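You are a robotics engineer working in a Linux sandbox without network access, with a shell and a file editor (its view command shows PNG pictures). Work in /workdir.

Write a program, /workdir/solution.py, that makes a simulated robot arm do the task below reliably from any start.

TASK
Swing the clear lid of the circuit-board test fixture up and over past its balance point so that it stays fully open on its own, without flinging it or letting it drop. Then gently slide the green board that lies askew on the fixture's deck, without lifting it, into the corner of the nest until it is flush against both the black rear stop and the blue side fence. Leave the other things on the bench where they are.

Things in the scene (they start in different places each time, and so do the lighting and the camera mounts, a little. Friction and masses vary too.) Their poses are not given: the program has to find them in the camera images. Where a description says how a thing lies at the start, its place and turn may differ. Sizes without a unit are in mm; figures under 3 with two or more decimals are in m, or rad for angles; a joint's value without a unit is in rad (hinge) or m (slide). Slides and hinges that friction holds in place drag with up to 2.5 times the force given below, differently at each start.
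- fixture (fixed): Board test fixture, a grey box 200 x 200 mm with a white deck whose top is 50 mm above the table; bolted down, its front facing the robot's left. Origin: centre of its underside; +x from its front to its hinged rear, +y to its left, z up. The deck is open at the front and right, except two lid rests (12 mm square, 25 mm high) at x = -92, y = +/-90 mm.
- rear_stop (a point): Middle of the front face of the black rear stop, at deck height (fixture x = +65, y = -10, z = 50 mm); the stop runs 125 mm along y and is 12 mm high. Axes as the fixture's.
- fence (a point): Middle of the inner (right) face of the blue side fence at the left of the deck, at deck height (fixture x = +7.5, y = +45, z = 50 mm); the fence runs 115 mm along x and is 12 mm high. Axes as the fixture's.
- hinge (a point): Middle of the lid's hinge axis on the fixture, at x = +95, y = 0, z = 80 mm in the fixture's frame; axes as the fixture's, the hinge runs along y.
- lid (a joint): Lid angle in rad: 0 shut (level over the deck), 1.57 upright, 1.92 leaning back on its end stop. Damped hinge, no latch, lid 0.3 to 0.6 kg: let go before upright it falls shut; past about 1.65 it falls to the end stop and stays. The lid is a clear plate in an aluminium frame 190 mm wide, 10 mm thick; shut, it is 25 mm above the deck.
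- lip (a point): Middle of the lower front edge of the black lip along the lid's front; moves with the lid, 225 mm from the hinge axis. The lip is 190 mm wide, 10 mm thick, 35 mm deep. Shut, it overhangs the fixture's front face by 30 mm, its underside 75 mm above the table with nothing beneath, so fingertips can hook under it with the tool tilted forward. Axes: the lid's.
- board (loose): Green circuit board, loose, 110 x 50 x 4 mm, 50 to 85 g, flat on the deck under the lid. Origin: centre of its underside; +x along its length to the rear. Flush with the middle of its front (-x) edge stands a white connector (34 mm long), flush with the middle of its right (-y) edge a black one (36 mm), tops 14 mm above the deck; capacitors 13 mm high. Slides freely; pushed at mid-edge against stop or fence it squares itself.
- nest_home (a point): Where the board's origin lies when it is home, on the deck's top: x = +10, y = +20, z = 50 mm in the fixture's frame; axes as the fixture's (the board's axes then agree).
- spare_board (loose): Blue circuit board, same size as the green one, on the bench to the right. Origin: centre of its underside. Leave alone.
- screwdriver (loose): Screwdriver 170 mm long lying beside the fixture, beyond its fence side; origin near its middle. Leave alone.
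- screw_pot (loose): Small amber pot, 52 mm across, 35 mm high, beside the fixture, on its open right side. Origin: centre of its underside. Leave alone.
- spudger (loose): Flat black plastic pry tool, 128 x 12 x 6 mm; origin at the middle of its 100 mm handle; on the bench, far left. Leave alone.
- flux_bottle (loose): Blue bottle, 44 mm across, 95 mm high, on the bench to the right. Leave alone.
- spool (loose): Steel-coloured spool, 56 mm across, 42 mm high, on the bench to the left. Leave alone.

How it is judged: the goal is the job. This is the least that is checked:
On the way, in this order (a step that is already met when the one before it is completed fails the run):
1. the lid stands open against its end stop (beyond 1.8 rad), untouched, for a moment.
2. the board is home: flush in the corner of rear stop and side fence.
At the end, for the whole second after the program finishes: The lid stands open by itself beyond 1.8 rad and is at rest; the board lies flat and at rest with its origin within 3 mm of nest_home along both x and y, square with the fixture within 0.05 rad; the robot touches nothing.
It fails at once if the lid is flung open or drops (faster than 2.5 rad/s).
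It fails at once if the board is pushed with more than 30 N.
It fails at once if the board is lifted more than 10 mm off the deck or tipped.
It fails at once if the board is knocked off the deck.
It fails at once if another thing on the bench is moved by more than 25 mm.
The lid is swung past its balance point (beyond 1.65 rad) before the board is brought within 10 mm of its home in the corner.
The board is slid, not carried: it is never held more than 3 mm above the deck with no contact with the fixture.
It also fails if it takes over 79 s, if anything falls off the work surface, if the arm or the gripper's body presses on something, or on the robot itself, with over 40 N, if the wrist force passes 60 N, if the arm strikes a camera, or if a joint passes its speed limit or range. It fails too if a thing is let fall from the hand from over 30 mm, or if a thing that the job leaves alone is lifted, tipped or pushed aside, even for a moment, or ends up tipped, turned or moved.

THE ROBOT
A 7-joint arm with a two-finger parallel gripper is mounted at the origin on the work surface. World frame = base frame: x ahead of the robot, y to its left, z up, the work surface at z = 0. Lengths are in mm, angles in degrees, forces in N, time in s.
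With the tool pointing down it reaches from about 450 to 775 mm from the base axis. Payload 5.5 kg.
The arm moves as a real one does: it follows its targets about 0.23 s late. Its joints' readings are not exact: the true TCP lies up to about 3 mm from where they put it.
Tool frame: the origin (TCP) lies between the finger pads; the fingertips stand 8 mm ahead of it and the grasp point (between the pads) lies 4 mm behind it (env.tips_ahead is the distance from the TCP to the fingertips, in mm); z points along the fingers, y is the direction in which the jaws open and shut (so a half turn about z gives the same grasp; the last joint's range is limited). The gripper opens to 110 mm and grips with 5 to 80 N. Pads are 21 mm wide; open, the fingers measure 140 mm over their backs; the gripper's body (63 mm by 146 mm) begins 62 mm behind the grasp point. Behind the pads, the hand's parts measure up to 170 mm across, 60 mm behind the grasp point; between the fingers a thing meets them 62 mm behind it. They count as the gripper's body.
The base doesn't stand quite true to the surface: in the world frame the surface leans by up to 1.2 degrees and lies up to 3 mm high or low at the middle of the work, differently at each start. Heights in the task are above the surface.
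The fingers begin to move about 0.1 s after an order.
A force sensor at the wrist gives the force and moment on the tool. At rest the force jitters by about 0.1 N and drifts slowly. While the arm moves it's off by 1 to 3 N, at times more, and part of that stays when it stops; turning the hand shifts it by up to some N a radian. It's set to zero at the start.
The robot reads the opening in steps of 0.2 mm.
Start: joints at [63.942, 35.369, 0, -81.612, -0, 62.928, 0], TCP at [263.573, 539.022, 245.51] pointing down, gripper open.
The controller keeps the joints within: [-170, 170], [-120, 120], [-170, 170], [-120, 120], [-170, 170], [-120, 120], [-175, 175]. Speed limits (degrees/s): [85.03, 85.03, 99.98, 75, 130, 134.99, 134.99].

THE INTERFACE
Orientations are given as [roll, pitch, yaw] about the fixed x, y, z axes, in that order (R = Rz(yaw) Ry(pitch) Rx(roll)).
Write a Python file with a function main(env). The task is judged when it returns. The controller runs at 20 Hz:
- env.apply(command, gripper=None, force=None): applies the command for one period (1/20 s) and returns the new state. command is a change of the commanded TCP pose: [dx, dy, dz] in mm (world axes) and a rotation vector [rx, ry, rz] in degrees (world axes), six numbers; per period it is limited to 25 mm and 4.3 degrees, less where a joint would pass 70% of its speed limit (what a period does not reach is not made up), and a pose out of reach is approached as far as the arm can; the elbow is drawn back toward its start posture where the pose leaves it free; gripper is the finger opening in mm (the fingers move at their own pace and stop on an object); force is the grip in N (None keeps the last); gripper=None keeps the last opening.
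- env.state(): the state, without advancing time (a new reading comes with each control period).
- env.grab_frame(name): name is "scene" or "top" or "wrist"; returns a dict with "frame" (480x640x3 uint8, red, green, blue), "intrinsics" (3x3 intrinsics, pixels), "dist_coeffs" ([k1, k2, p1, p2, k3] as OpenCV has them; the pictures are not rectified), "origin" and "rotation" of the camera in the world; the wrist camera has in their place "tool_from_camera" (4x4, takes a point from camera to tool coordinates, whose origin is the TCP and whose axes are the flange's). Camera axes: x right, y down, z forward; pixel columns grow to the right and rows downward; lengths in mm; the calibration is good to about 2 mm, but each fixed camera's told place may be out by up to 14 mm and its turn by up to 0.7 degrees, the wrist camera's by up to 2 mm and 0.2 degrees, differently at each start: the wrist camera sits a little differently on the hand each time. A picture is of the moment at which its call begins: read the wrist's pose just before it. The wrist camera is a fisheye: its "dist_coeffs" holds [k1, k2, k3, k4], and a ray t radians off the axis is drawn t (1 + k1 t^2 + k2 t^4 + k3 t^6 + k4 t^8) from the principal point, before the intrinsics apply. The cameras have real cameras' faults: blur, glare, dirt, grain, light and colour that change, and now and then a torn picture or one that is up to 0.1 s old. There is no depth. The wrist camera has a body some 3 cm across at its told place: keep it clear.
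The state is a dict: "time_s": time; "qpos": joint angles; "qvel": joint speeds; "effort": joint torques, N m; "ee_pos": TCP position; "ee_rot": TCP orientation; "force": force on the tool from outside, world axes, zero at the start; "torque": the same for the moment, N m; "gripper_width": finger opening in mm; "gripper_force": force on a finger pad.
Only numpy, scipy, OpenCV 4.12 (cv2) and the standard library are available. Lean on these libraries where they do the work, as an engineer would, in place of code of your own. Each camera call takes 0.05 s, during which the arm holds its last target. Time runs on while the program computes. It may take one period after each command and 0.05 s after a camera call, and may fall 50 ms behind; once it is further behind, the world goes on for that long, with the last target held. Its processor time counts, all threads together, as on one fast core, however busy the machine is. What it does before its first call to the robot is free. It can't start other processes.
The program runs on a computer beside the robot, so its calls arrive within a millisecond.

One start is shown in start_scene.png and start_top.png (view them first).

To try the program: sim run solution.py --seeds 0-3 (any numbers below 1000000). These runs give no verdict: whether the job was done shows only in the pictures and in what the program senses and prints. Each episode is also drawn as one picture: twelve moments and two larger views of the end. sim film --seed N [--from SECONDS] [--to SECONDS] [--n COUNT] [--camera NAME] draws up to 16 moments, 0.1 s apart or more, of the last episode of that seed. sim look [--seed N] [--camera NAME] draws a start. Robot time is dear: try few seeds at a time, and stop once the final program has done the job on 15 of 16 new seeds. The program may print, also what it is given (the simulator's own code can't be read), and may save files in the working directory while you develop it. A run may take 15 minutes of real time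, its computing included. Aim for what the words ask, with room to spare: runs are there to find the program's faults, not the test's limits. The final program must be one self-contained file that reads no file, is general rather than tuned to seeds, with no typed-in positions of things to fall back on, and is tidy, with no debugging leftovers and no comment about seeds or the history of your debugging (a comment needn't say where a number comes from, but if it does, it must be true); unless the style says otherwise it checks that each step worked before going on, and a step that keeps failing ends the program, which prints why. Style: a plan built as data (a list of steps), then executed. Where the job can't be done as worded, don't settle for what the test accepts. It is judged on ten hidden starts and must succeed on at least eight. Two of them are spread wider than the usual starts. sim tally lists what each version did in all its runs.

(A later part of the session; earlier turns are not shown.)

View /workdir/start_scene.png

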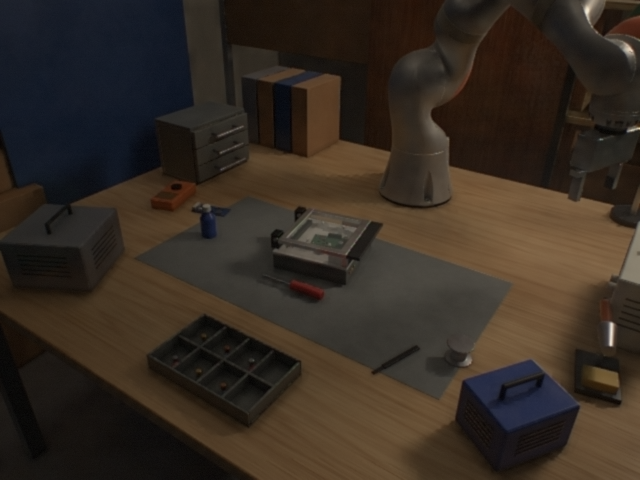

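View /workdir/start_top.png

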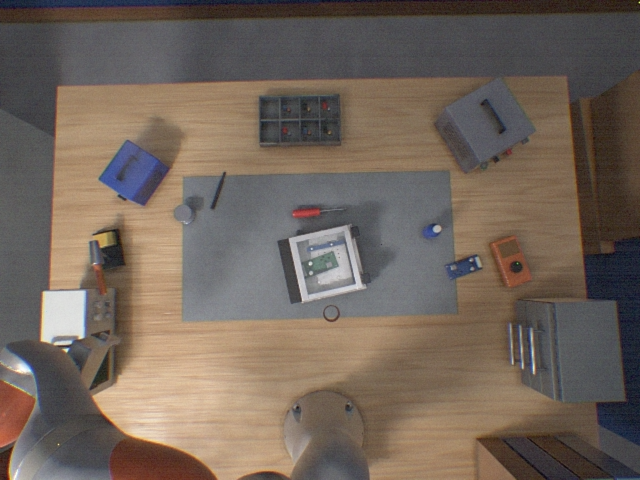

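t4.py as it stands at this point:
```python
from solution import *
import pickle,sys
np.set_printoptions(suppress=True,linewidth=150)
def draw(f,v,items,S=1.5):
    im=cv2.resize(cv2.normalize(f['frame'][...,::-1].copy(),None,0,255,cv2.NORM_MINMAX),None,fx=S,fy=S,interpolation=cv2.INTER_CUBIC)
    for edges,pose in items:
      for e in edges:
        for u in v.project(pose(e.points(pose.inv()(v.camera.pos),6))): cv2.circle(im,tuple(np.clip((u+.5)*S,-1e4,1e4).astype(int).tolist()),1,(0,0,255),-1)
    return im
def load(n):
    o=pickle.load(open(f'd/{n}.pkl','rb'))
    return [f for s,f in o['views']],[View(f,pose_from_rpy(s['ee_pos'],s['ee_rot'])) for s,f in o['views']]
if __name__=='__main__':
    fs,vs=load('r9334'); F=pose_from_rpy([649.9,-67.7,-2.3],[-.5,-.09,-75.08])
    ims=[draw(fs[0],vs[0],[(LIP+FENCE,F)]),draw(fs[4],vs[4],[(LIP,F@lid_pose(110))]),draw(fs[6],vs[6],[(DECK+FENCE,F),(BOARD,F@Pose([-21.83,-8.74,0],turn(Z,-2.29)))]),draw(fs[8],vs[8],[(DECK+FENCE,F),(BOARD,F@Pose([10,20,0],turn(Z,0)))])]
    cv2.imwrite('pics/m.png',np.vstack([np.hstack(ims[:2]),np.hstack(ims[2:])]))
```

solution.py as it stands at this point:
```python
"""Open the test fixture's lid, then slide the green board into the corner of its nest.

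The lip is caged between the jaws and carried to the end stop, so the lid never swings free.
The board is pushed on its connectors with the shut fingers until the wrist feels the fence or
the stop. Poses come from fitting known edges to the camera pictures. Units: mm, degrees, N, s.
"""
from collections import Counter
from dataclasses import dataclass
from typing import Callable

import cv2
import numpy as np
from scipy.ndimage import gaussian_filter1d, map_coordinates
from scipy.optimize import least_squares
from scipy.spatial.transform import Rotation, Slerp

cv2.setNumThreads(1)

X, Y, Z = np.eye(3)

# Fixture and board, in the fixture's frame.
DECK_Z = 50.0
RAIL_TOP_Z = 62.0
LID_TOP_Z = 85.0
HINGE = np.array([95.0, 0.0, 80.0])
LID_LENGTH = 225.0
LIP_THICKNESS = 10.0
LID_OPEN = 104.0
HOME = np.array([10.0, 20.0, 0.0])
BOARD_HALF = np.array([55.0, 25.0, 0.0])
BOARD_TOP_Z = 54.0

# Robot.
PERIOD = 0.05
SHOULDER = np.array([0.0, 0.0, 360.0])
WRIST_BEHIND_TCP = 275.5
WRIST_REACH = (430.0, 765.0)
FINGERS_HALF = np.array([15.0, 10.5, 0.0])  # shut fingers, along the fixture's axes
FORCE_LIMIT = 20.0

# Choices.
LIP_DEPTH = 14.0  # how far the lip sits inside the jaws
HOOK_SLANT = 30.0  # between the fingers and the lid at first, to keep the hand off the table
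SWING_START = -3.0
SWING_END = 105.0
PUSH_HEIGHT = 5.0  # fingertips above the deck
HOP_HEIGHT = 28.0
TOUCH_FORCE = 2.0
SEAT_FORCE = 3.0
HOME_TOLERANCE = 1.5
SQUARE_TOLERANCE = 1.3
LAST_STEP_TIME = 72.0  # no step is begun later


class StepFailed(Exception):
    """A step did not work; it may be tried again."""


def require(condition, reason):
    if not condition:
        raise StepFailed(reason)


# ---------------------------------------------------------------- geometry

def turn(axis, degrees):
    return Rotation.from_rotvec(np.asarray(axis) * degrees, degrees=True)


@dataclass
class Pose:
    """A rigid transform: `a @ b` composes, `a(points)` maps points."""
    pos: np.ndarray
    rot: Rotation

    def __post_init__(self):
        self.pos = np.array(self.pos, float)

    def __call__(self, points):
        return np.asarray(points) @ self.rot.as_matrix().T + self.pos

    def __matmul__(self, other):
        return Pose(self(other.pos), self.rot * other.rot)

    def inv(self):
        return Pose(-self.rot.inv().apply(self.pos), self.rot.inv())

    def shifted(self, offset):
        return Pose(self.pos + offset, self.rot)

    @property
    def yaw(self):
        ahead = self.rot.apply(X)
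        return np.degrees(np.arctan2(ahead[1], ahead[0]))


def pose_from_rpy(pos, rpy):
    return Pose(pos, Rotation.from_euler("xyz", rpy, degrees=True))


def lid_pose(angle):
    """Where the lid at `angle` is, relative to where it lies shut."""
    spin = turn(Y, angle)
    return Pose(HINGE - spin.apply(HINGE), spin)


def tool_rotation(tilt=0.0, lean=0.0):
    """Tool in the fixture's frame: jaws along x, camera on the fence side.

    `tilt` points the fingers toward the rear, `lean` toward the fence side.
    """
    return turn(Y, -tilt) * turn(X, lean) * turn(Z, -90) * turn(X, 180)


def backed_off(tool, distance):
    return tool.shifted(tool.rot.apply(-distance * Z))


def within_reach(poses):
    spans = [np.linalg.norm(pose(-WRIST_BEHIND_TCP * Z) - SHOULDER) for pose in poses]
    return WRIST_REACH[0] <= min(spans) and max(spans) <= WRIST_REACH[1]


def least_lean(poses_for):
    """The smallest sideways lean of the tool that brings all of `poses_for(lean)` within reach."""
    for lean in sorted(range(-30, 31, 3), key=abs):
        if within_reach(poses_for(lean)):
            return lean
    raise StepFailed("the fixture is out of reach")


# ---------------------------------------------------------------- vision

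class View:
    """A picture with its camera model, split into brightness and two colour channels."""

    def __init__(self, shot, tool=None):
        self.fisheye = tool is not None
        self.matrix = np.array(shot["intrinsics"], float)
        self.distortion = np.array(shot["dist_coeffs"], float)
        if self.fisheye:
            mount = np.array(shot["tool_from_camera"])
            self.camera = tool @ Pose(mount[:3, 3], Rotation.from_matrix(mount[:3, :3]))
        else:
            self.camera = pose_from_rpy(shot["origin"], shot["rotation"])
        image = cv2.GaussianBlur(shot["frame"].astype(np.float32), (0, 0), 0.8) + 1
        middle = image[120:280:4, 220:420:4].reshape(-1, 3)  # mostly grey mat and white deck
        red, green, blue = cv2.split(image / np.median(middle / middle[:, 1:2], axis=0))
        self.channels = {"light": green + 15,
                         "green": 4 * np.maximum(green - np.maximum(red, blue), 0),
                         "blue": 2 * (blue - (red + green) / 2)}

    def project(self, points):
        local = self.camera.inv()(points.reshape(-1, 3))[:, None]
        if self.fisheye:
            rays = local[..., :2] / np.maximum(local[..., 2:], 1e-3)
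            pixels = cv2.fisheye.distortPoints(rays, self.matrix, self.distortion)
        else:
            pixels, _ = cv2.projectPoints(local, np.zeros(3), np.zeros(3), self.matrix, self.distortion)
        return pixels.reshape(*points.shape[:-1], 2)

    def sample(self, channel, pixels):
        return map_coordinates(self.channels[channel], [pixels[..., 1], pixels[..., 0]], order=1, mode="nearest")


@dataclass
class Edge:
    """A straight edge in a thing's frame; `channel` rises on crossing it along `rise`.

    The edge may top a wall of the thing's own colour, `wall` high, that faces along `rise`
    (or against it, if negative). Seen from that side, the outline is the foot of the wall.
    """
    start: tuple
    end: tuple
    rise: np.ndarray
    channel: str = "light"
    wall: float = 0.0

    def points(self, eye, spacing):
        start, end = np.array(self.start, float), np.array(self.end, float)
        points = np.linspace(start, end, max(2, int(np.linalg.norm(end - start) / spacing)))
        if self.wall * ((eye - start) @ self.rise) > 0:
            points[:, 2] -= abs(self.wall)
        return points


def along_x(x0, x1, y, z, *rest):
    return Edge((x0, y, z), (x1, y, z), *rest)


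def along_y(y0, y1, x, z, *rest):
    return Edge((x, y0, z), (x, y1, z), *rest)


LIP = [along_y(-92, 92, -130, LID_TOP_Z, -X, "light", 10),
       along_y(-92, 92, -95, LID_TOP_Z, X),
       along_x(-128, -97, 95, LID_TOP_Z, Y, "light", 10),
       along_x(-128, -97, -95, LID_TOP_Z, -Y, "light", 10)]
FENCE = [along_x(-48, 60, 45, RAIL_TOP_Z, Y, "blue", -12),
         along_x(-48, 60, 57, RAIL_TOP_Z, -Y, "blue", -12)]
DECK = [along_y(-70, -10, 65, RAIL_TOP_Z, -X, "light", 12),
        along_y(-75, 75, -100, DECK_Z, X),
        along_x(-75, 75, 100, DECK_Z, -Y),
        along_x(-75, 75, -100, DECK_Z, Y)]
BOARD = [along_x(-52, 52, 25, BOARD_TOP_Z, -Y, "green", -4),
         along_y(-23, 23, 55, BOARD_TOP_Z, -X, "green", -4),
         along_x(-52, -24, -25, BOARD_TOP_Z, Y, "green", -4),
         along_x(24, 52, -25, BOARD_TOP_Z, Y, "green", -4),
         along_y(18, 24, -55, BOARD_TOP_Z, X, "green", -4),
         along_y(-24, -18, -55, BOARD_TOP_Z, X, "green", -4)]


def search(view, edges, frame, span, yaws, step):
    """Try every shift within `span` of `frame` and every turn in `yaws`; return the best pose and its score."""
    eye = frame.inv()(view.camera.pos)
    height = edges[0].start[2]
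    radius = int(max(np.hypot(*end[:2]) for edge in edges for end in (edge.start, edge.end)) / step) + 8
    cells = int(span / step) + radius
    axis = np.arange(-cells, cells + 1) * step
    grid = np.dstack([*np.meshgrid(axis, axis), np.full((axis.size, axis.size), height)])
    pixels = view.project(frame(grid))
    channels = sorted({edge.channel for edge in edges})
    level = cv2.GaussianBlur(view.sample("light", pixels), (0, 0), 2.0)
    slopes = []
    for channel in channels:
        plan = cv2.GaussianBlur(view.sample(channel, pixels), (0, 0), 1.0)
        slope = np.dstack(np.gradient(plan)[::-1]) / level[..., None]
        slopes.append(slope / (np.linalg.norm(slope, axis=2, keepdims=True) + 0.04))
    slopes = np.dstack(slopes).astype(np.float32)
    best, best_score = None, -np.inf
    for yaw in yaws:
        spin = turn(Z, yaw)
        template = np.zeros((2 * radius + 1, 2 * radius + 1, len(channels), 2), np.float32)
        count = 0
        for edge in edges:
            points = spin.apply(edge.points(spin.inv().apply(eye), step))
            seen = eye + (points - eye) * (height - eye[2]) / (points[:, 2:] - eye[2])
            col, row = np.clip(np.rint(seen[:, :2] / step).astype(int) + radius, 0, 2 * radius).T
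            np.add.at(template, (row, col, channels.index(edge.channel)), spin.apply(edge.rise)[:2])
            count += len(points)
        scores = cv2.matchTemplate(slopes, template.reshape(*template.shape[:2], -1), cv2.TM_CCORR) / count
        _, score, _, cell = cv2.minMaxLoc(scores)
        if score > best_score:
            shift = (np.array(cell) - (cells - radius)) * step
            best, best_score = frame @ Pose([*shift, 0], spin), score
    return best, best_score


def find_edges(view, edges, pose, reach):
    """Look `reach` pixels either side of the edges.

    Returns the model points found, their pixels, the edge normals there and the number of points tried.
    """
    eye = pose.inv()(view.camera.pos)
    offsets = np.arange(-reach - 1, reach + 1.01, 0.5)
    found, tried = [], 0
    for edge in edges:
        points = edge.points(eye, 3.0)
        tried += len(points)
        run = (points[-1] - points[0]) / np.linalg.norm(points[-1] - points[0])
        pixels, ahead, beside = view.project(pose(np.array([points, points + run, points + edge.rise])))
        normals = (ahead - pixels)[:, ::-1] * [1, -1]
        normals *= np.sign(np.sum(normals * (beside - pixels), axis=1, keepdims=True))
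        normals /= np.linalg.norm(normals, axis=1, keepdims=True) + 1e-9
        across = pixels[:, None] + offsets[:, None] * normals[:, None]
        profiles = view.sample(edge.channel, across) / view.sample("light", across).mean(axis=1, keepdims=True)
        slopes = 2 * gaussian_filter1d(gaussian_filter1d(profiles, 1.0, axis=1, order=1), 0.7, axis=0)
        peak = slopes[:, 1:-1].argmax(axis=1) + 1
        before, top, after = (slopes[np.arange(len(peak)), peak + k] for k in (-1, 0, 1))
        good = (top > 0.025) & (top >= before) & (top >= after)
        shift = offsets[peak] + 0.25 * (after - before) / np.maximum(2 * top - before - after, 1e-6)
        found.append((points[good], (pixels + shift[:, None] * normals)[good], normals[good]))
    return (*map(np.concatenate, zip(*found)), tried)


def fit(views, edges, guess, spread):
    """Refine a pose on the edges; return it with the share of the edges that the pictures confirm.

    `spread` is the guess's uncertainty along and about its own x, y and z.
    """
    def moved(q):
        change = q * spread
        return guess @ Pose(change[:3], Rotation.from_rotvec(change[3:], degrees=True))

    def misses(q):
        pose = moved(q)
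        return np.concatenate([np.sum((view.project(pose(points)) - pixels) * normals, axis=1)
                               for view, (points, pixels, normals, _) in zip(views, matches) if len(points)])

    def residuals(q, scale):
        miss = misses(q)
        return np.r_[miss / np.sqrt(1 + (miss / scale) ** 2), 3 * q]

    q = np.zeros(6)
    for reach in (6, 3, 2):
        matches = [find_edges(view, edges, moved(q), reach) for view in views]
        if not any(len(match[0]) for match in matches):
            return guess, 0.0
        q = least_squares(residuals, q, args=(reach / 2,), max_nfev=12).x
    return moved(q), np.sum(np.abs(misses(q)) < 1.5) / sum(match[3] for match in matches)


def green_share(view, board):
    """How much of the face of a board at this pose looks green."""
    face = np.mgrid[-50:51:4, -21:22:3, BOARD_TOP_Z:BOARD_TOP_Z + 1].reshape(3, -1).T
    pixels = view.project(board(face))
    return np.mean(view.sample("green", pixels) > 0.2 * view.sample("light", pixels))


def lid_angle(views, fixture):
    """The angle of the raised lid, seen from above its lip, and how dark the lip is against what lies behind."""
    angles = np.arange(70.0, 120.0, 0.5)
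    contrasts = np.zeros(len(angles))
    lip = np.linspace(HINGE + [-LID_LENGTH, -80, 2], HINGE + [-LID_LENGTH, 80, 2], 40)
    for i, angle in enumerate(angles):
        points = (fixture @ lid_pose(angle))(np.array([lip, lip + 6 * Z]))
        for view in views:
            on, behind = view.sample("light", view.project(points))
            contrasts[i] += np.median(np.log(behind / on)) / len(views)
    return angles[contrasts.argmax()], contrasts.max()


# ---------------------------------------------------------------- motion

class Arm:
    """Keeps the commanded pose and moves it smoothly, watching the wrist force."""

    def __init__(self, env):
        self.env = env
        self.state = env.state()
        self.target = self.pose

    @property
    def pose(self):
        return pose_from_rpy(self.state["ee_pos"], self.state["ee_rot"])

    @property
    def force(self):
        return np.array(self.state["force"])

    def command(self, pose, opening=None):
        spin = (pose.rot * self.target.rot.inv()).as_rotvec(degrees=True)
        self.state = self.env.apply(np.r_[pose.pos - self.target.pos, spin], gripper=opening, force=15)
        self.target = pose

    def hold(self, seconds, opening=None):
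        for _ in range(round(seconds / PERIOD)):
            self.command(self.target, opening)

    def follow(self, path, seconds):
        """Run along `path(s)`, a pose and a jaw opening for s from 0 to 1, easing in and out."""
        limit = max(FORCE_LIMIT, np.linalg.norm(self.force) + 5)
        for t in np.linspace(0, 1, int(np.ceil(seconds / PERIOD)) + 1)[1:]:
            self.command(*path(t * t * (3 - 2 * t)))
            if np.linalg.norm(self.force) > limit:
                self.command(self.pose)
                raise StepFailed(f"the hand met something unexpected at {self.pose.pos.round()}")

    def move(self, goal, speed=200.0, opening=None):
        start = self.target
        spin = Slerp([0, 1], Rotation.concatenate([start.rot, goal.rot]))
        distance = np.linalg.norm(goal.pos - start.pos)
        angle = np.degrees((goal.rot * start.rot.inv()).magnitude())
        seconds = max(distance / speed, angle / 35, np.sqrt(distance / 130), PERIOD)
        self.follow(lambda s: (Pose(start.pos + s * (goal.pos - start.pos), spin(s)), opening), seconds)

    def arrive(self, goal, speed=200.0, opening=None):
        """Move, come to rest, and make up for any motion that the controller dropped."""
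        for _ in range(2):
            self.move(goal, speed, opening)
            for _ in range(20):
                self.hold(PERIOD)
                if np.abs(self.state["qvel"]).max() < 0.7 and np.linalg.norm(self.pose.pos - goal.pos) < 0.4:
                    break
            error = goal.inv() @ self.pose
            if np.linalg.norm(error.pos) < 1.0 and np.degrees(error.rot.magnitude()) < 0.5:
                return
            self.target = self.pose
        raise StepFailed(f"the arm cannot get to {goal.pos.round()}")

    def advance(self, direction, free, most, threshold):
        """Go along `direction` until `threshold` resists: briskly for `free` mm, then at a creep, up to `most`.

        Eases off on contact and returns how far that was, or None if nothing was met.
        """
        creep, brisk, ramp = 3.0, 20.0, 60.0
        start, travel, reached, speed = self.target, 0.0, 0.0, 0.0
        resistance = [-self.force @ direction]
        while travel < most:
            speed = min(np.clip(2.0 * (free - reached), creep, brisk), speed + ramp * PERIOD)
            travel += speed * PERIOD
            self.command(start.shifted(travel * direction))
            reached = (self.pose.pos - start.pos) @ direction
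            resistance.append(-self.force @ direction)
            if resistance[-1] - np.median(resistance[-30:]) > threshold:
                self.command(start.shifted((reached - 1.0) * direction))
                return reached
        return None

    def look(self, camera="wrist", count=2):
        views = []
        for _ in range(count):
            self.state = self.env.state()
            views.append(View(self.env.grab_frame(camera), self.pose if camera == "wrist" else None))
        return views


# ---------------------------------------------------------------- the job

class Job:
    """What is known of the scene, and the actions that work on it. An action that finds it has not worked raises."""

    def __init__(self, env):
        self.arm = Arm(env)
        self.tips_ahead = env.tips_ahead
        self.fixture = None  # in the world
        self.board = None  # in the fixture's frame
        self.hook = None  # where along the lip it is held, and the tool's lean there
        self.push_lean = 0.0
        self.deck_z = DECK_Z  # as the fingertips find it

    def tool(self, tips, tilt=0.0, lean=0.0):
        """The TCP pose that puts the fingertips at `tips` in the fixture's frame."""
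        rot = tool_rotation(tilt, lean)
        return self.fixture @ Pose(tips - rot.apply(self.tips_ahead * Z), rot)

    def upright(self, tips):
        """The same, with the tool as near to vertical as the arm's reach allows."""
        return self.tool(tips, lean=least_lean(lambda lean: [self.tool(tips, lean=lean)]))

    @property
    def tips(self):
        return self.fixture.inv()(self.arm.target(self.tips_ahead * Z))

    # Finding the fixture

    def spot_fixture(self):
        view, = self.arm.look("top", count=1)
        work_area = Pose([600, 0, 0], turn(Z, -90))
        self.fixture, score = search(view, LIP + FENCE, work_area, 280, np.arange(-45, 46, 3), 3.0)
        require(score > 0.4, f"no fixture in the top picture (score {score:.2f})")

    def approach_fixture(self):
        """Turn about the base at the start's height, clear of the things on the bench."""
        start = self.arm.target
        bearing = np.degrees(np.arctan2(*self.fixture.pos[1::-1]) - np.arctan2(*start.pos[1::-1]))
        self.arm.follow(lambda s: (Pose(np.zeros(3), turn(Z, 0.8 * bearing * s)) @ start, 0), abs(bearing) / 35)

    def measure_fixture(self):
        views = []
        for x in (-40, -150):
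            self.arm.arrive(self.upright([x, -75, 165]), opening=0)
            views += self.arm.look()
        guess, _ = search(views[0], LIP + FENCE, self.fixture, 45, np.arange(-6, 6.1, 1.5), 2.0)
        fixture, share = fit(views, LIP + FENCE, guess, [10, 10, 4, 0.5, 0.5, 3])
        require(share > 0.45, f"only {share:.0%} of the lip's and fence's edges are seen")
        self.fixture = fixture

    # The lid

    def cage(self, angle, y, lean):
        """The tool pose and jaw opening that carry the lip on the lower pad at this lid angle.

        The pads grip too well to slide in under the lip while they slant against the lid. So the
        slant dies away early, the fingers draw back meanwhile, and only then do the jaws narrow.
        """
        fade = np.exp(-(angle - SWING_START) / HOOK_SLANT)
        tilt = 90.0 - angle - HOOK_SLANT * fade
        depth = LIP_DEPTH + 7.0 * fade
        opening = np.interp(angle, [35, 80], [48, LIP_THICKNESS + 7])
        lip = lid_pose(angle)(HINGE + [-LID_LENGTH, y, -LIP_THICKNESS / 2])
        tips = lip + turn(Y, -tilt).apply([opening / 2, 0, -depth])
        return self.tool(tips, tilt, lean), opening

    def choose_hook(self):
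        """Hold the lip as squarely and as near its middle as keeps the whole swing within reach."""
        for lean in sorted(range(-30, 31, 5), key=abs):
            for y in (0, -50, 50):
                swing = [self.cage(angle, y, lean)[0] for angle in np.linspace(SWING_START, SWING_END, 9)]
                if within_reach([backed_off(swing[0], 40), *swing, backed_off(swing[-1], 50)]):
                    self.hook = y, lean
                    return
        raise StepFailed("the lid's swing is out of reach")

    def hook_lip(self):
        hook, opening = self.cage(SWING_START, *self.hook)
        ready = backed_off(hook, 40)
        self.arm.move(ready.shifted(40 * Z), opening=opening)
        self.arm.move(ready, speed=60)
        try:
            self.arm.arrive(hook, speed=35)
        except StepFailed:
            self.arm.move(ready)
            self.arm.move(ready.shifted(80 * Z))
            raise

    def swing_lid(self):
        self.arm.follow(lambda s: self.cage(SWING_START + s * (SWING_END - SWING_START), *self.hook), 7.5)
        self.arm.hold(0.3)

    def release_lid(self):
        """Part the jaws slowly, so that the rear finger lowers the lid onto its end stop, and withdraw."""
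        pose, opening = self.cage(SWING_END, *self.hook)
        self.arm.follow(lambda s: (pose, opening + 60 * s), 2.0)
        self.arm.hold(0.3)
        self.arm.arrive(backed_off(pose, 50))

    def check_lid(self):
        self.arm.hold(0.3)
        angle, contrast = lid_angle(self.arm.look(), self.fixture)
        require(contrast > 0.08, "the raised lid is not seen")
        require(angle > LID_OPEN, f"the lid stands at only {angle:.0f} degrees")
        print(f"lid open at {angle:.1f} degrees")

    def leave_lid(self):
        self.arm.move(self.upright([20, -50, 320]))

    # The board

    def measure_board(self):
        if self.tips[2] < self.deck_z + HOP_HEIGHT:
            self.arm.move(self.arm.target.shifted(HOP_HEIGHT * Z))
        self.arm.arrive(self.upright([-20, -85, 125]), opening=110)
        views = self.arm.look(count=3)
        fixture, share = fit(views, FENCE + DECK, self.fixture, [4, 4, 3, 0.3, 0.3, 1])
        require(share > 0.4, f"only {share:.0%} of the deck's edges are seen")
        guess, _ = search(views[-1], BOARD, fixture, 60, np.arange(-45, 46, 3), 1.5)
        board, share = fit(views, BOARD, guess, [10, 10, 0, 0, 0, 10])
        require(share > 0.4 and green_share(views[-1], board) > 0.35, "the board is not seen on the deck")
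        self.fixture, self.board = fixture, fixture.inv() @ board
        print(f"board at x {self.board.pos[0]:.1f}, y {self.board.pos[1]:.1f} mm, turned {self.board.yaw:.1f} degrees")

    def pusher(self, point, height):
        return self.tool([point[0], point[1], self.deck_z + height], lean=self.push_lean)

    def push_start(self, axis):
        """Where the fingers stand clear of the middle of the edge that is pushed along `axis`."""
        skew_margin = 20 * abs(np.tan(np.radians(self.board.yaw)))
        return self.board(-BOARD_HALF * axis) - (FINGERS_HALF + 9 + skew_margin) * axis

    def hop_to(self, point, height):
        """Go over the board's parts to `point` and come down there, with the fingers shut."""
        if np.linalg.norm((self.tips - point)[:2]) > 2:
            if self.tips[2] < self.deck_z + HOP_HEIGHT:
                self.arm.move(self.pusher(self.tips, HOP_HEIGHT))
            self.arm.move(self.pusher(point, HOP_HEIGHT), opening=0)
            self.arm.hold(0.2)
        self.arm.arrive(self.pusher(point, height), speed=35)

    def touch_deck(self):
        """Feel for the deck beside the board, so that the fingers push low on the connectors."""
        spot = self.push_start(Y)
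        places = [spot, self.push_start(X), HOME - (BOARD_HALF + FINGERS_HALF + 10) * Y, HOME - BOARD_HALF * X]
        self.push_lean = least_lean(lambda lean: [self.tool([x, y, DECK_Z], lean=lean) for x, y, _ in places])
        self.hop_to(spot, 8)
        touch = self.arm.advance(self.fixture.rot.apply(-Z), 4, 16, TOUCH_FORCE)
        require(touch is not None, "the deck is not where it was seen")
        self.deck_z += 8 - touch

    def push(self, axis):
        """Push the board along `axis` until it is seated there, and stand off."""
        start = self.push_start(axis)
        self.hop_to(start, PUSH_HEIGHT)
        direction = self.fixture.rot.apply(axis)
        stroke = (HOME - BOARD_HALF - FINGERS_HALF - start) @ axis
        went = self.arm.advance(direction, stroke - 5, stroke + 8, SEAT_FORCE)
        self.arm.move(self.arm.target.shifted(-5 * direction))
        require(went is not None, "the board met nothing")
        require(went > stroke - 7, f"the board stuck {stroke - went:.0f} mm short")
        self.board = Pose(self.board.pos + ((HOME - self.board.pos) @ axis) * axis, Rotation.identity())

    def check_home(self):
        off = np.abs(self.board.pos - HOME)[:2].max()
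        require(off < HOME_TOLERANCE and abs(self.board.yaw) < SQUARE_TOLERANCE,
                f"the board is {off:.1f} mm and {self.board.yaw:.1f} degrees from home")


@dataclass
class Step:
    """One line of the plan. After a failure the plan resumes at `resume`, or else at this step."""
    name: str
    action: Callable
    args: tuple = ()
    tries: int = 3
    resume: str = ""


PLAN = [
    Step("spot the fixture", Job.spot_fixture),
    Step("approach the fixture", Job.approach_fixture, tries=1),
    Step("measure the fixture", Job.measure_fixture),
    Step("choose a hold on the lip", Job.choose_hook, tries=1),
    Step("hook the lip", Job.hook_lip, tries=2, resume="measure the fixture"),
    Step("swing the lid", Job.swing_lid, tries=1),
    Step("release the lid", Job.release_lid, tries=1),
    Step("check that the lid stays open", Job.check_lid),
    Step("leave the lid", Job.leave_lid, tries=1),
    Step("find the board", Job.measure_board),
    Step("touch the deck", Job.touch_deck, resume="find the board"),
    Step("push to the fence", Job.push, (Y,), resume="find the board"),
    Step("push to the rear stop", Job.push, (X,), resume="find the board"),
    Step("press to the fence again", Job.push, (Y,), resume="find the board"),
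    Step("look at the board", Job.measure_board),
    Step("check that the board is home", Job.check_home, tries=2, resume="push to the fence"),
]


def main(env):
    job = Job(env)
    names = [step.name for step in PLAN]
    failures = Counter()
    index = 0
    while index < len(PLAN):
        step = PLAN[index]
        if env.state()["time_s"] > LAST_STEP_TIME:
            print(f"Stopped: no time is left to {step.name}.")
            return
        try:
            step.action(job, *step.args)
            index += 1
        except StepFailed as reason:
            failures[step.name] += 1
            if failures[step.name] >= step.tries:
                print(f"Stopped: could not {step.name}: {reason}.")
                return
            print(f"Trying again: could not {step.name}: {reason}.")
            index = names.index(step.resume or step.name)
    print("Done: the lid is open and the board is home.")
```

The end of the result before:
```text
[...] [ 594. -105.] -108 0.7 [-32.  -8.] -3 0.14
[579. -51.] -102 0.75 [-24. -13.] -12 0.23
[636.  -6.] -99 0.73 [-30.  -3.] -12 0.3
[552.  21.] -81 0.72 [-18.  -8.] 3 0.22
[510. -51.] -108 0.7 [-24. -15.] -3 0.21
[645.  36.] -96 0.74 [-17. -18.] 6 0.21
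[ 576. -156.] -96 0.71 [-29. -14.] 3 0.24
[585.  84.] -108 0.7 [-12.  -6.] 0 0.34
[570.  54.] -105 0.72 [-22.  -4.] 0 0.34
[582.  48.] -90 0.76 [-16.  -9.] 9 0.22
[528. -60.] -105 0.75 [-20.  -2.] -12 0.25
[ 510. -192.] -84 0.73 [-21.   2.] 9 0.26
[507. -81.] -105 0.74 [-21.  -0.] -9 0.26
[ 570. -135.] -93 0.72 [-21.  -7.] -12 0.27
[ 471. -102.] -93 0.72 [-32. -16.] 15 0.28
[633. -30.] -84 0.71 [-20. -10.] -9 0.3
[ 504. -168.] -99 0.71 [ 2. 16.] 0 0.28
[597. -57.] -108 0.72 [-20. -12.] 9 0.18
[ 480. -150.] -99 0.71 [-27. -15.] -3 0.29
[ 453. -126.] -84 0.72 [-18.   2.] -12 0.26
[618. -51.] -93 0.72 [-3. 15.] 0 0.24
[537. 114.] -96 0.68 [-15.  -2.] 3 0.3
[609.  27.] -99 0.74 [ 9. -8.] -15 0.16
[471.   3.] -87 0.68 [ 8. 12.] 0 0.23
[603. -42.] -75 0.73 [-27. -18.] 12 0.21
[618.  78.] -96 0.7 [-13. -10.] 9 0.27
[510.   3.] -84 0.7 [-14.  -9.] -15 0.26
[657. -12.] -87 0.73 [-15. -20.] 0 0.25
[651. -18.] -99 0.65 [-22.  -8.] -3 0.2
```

```bash
cd /workdir; python3 - <<'E'
s=open('solution.py').read()
s=s.replace("def cage(self, angle, y, lean):","def cage(self, angle, y, first_lean, last_lean):")
s=s.replace("""and only then do the jaws narrow.
""","""and only then do the jaws narrow
        and the tool's sideways lean change.
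""")
s=s.replace("""        lip = lid_pose(angle)(HINGE + [-LID_LENGTH, y,""","""        lean = np.interp(angle, [35, SWING_END], [first_lean, last_lean])
        lip = lid_pose(angle)(HINGE + [-LID_LENGTH, y,""")
a=s.index("        for lean in sorted(range(-30, 31, 5)"); b=s.index("    def hook_lip")
s=s[:a]+'''        def reachable(hook):
            ends = [backed_off(self.cage(angle, *hook)[0], 50) for angle in (SWING_START, SWING_END)]
            angles = np.linspace(SWING_START, SWING_END, 9)
            return within_reach(ends) and within_reach([self.cage(angle, *hook)[0] for angle in angles])

        leans = range(-30, 37, 6)
        hooks = sorted(product((0, -55, 55), leans, leans),
                       key=lambda hook: abs(hook[0]) / 20 + abs(hook[1]) + abs(hook[2] - hook[1]) / 2)
        self.hook = next(filter(reachable, hooks), None)
        require(self.hook is not None, "the lid's swing is out of reach")

'''+s[b:]
s=s.replace("from typing","from itertools import product\nfrom typing").replace("(430.0, 765.0)","(428.0, 785.0)")
s=s.replace("where along the lip it is held, and the tool's lean there","where along the lip it is held, and the tool's first and last lean")
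open('solution.py','w').write(s)
E
OMP_NUM_THREADS=1 python3 kin.py; cat > t6.py <<'E'
from t4 import *
fs,vs=load('r9334'); F=pose_from_rpy([649.9,-67.7,-2.3],[-.5,-.09,-75.08])
print(lid_angle(vs[4:6],F))
for k in (6,8):
    g,s=search(vs[k],BOARD,F,60,np.arange(-45,46,3),1.5); b,sh=fit(vs[k:k+2],BOARD,g,[10,10,0,0,0,10]); r=F.inv()@b
    print(s,r.pos,r.yaw,sh,green_share(vs[k],b),green_share(vs[k],F@Pose(HOME,turn(Z,0))))
E
python3 t6.py
```

```text
(460, -200, -115) (0, 0, 0) 0 [ 64.  75.  43. 116.  30.  81.  41.] q4min 74 v [50. 44. 15. 52. 21. 24. 33.]
(460, -200, -90) (0, 0, 0) 0 [ 64.  72.  52. 117.  24.  90.  54.] q4min 67 v [49. 46. 22. 62. 26. 25. 38.]
(460, -200, -65) (55, -12, 0) -9 [ 64.  73.  53. 119.  28. 102.  68.] q4min 40 v [56. 50. 24. 95. 24. 32. 48.]
(460, -30, -115) (0, 0, 0) -6 [ 64.  77.  40. 117.  28.  99.  47.] q4min 59 v [43. 44. 13. 53. 23. 33. 43.]
(460, -30, -90) (0, 0, 0) -9 [ 64.  70.  41. 116.  26.  80.  45.] q4min 82 v [46. 42. 15. 50. 23. 18. 35.]
(460, -30, -65) (55, 0, 0) -9 [ 76.  69.  48. 117.  31.  90.  53.] q4min 63 v [48. 43. 20. 72. 28. 25. 40.]
(460, 130, -115) (-55, 0, -18) 0 [ 64.  84.  36. 116.  26. 118.  57.] q4min 37 v [38. 43. 15. 62. 21. 41. 44.]
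(460, 130, -90) (0, 0, 0) -3 [ 64.  75.  32. 117.  26.  96.  47.] q4min 61 v [42. 44. 13. 56. 22. 32. 40.]
(460, 130, -65) (0, 0, 0) -6 [ 80.  68.  37. 116.  26.  82.  48.] q4min 82 v [40. 40. 17. 52. 26. 19. 32.]
(500, -200, -115) (0, 0, 0) 0 [ 64.  77.  41. 112.  30.  85.  38.] q4min 64 v [48. 43. 15. 46. 20. 25. 29.]
(500, -200, -90) (0, 0, 0) 0 [ 64.  73.  49. 116.  24.  92.  50.] q4min 60 v [52. 49. 26. 65. 28. 25. 39.]
(500, -200, -65) (55, 0, 6) 0 [ 70.  81.  61. 121.  27. 101.  64.] q4min 34 v [73. 63. 40. 95. 32. 30. 53.]
(500, -30, -115) (0, 0, 0) 0 [ 64.  81.  36. 116.  30. 104.  45.] q4min 47 v [44. 44. 13. 57. 21. 34. 39.]
(500, -30, -90) (0, 0, 0) 0 [ 64.  72.  40. 117.  26.  82.  42.] q4min 80 v [45. 44. 18. 53. 23. 23. 31.]
(500, -30, -65) (0, 0, 0) 0 [ 77.  70.  51. 117.  31.  91.  55.] q4min 64 v [54. 44. 24. 67. 31. 26. 44.]
(500, 130, -115) (-55, 12, -6) 0 [ 64.  84.  37. 116.  25. 112.  54.] q4min 38 v [38. 40. 13. 53. 16. 35. 35.]
(500, 130, -90) (0, 0, 0) 0 [ 64.  78.  32. 114.  27.  98.  44.] q4min 53 v [43. 44. 13. 52. 20. 32. 36.]
(500, 130, -65) (0, 0, 0) 0 [ 77.  70.  37. 116.  25.  84.  44.] q4min 74 v [42. 42. 20. 52. 26. 26. 32.]
(650, -200, -115) (-55, 6, 6) 0 [64. 85. 39. 86. 32. 94. 36.] q4min 41 v [39. 34. 16. 37. 21. 22. 24.]
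(650, -200, -90) (-55, 0, 0) 0 [ 64.  76.  45.  89.  21. 100.  40.] q4min 35 v [43. 37. 26. 61. 24. 24. 30.]
(650, -200, -65) (-55, 0, 30) 0 [ 64.  83.  61. 112.  32.  86.  70.] q4min 40 v [78. 63. 55. 45. 31. 25. 48.]
(650, -30, -115) (-55, 18, 18) 0 [ 64.  86.  37. 106.  36.  97.  43.] q4min 36 v [38. 33. 14. 54. 21. 28. 30.]
(650, -30, -90) (0, 0, 0) 0 [64. 82. 37. 93. 22. 91. 33.] q4min 46 v [39. 41. 19. 51. 21. 23. 21.]
(650, -30, -65) (-55, 0, 6) 0 [ 68.  74.  49. 103.  26.  96.  50.] q4min 40 v [57. 43. 35. 61. 29. 24. 40.]
(650, 130, -115) the lid's swing is out of reach
(650, 130, -90) (-55, 6, 6) 0 [64. 85. 34. 89. 28. 98. 39.] q4min 38 v [38. 36. 15. 40. 20. 24. 27.]
(650, 130, -65) (-55, 0, 0) 0 [68. 74. 38. 91. 25. 94. 38.] q4min 47 v [41. 35. 24. 48. 24. 23. 28.]
(700, -200, -115) (-55, 18, 18) 0 [64. 85. 41. 84. 37. 82. 37.] q4min 40 v [39. 28. 18. 48. 22. 24. 29.]
(700, -200, -90) (-55, 0, 12) 0 [64. 78. 44. 82. 26. 87. 40.] q4min 43 v [39. 34. 25. 38. 23. 23. 27.]
(700, -200, -65) the lid's swing is out of reach
(700, -30, -115) (-55, 30, 30) 0 [ 64.  86.  41. 110.  41.  86.  43.] q4min 40 v [39. 45. 16. 83. 28. 49. 37.]
(700, -30, -90) (-55, 0, 0) 0 [64. 82. 37. 82. 23. 91. 33.] q4min 48 v [39. 35. 19. 33. 21. 22. 21.]
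(700, -30, -65) (-55, 0, 18) 0 [64. 75. 47. 94. 26. 86. 51.] q4min 43 v [54. 40. 35. 37. 28. 24. 37.]
(700, 130, -115) the lid's swing is out of reach
(700, 130, -90) (-55, 18, 18) 0 [64. 83. 37. 88. 33. 84. 39.] q4min 45 v [38. 29. 18. 47. 22. 25. 30.]
(700, 130, -65) (-55, 0, 6) 0 [64. 76. 38. 82. 26. 92. 36.] q4min 40 v [39. 33. 25. 41. 23. 23. 26.]
(np.float64(110.5), np.float64(0.6482641696929932))
0.5425212383270264 [-22.56668443 -10.57625537   0.        ] -2.3815505040107374 0.6901408450704225 0.6384615384615384 0.2230769230769231
0.4655495882034302 [ 9.80040402 13.97099247 -0.        ] 1.6386759039202023 0.5 0.5871794871794872 0.5974358974358974
```

```bash
cd /workdir; cat > t7.py <<'E'
from t4 import *
fs,vs=load('r9334'); rows=[]
for k in (6,8):
    im=fs[k]['frame'][60:240,230:470].astype(np.float32); r,g,b=cv2.split(cv2.GaussianBlur(im,(0,0),.8))
    c=lambda x:cv2.cvtColor(np.clip(x,0,255).astype(np.uint8),8)
    row=[np.clip(im[...,::-1]*2.2,0,255).astype(np.uint8),c(vs[k].channels['green'][60:240,230:470]*4),c(128+8*(g-(r+b)/2)),c(128+6*(g-r))]
    rows.append(cv2.resize(np.hstack(row),None,fx=2,fy=2,interpolation=cv2.INTER_NEAREST))
    if k==8: print(im[35:55,130].astype(int))
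cv2.imwrite('pics/m.png',np.vstack(rows))
E
python3 t7.py
```

View /workdir/pics/m.png

```text
[[34 39 65]
 [21 22 41]
 [29 27 35]
 [26 23 23]
 [23 20 17]
 [24 21 17]
 [23 22 16]
 [26 26 21]
 [26 27 22]
 [28 31 25]
 [29 33 27]
 [29 33 28]
 [29 34 28]
 [25 31 24]
 [38 46 37]
 [42 53 43]
 [43 56 46]
 [42 55 46]
 [41 55 46]
 [40 55 46]]
```

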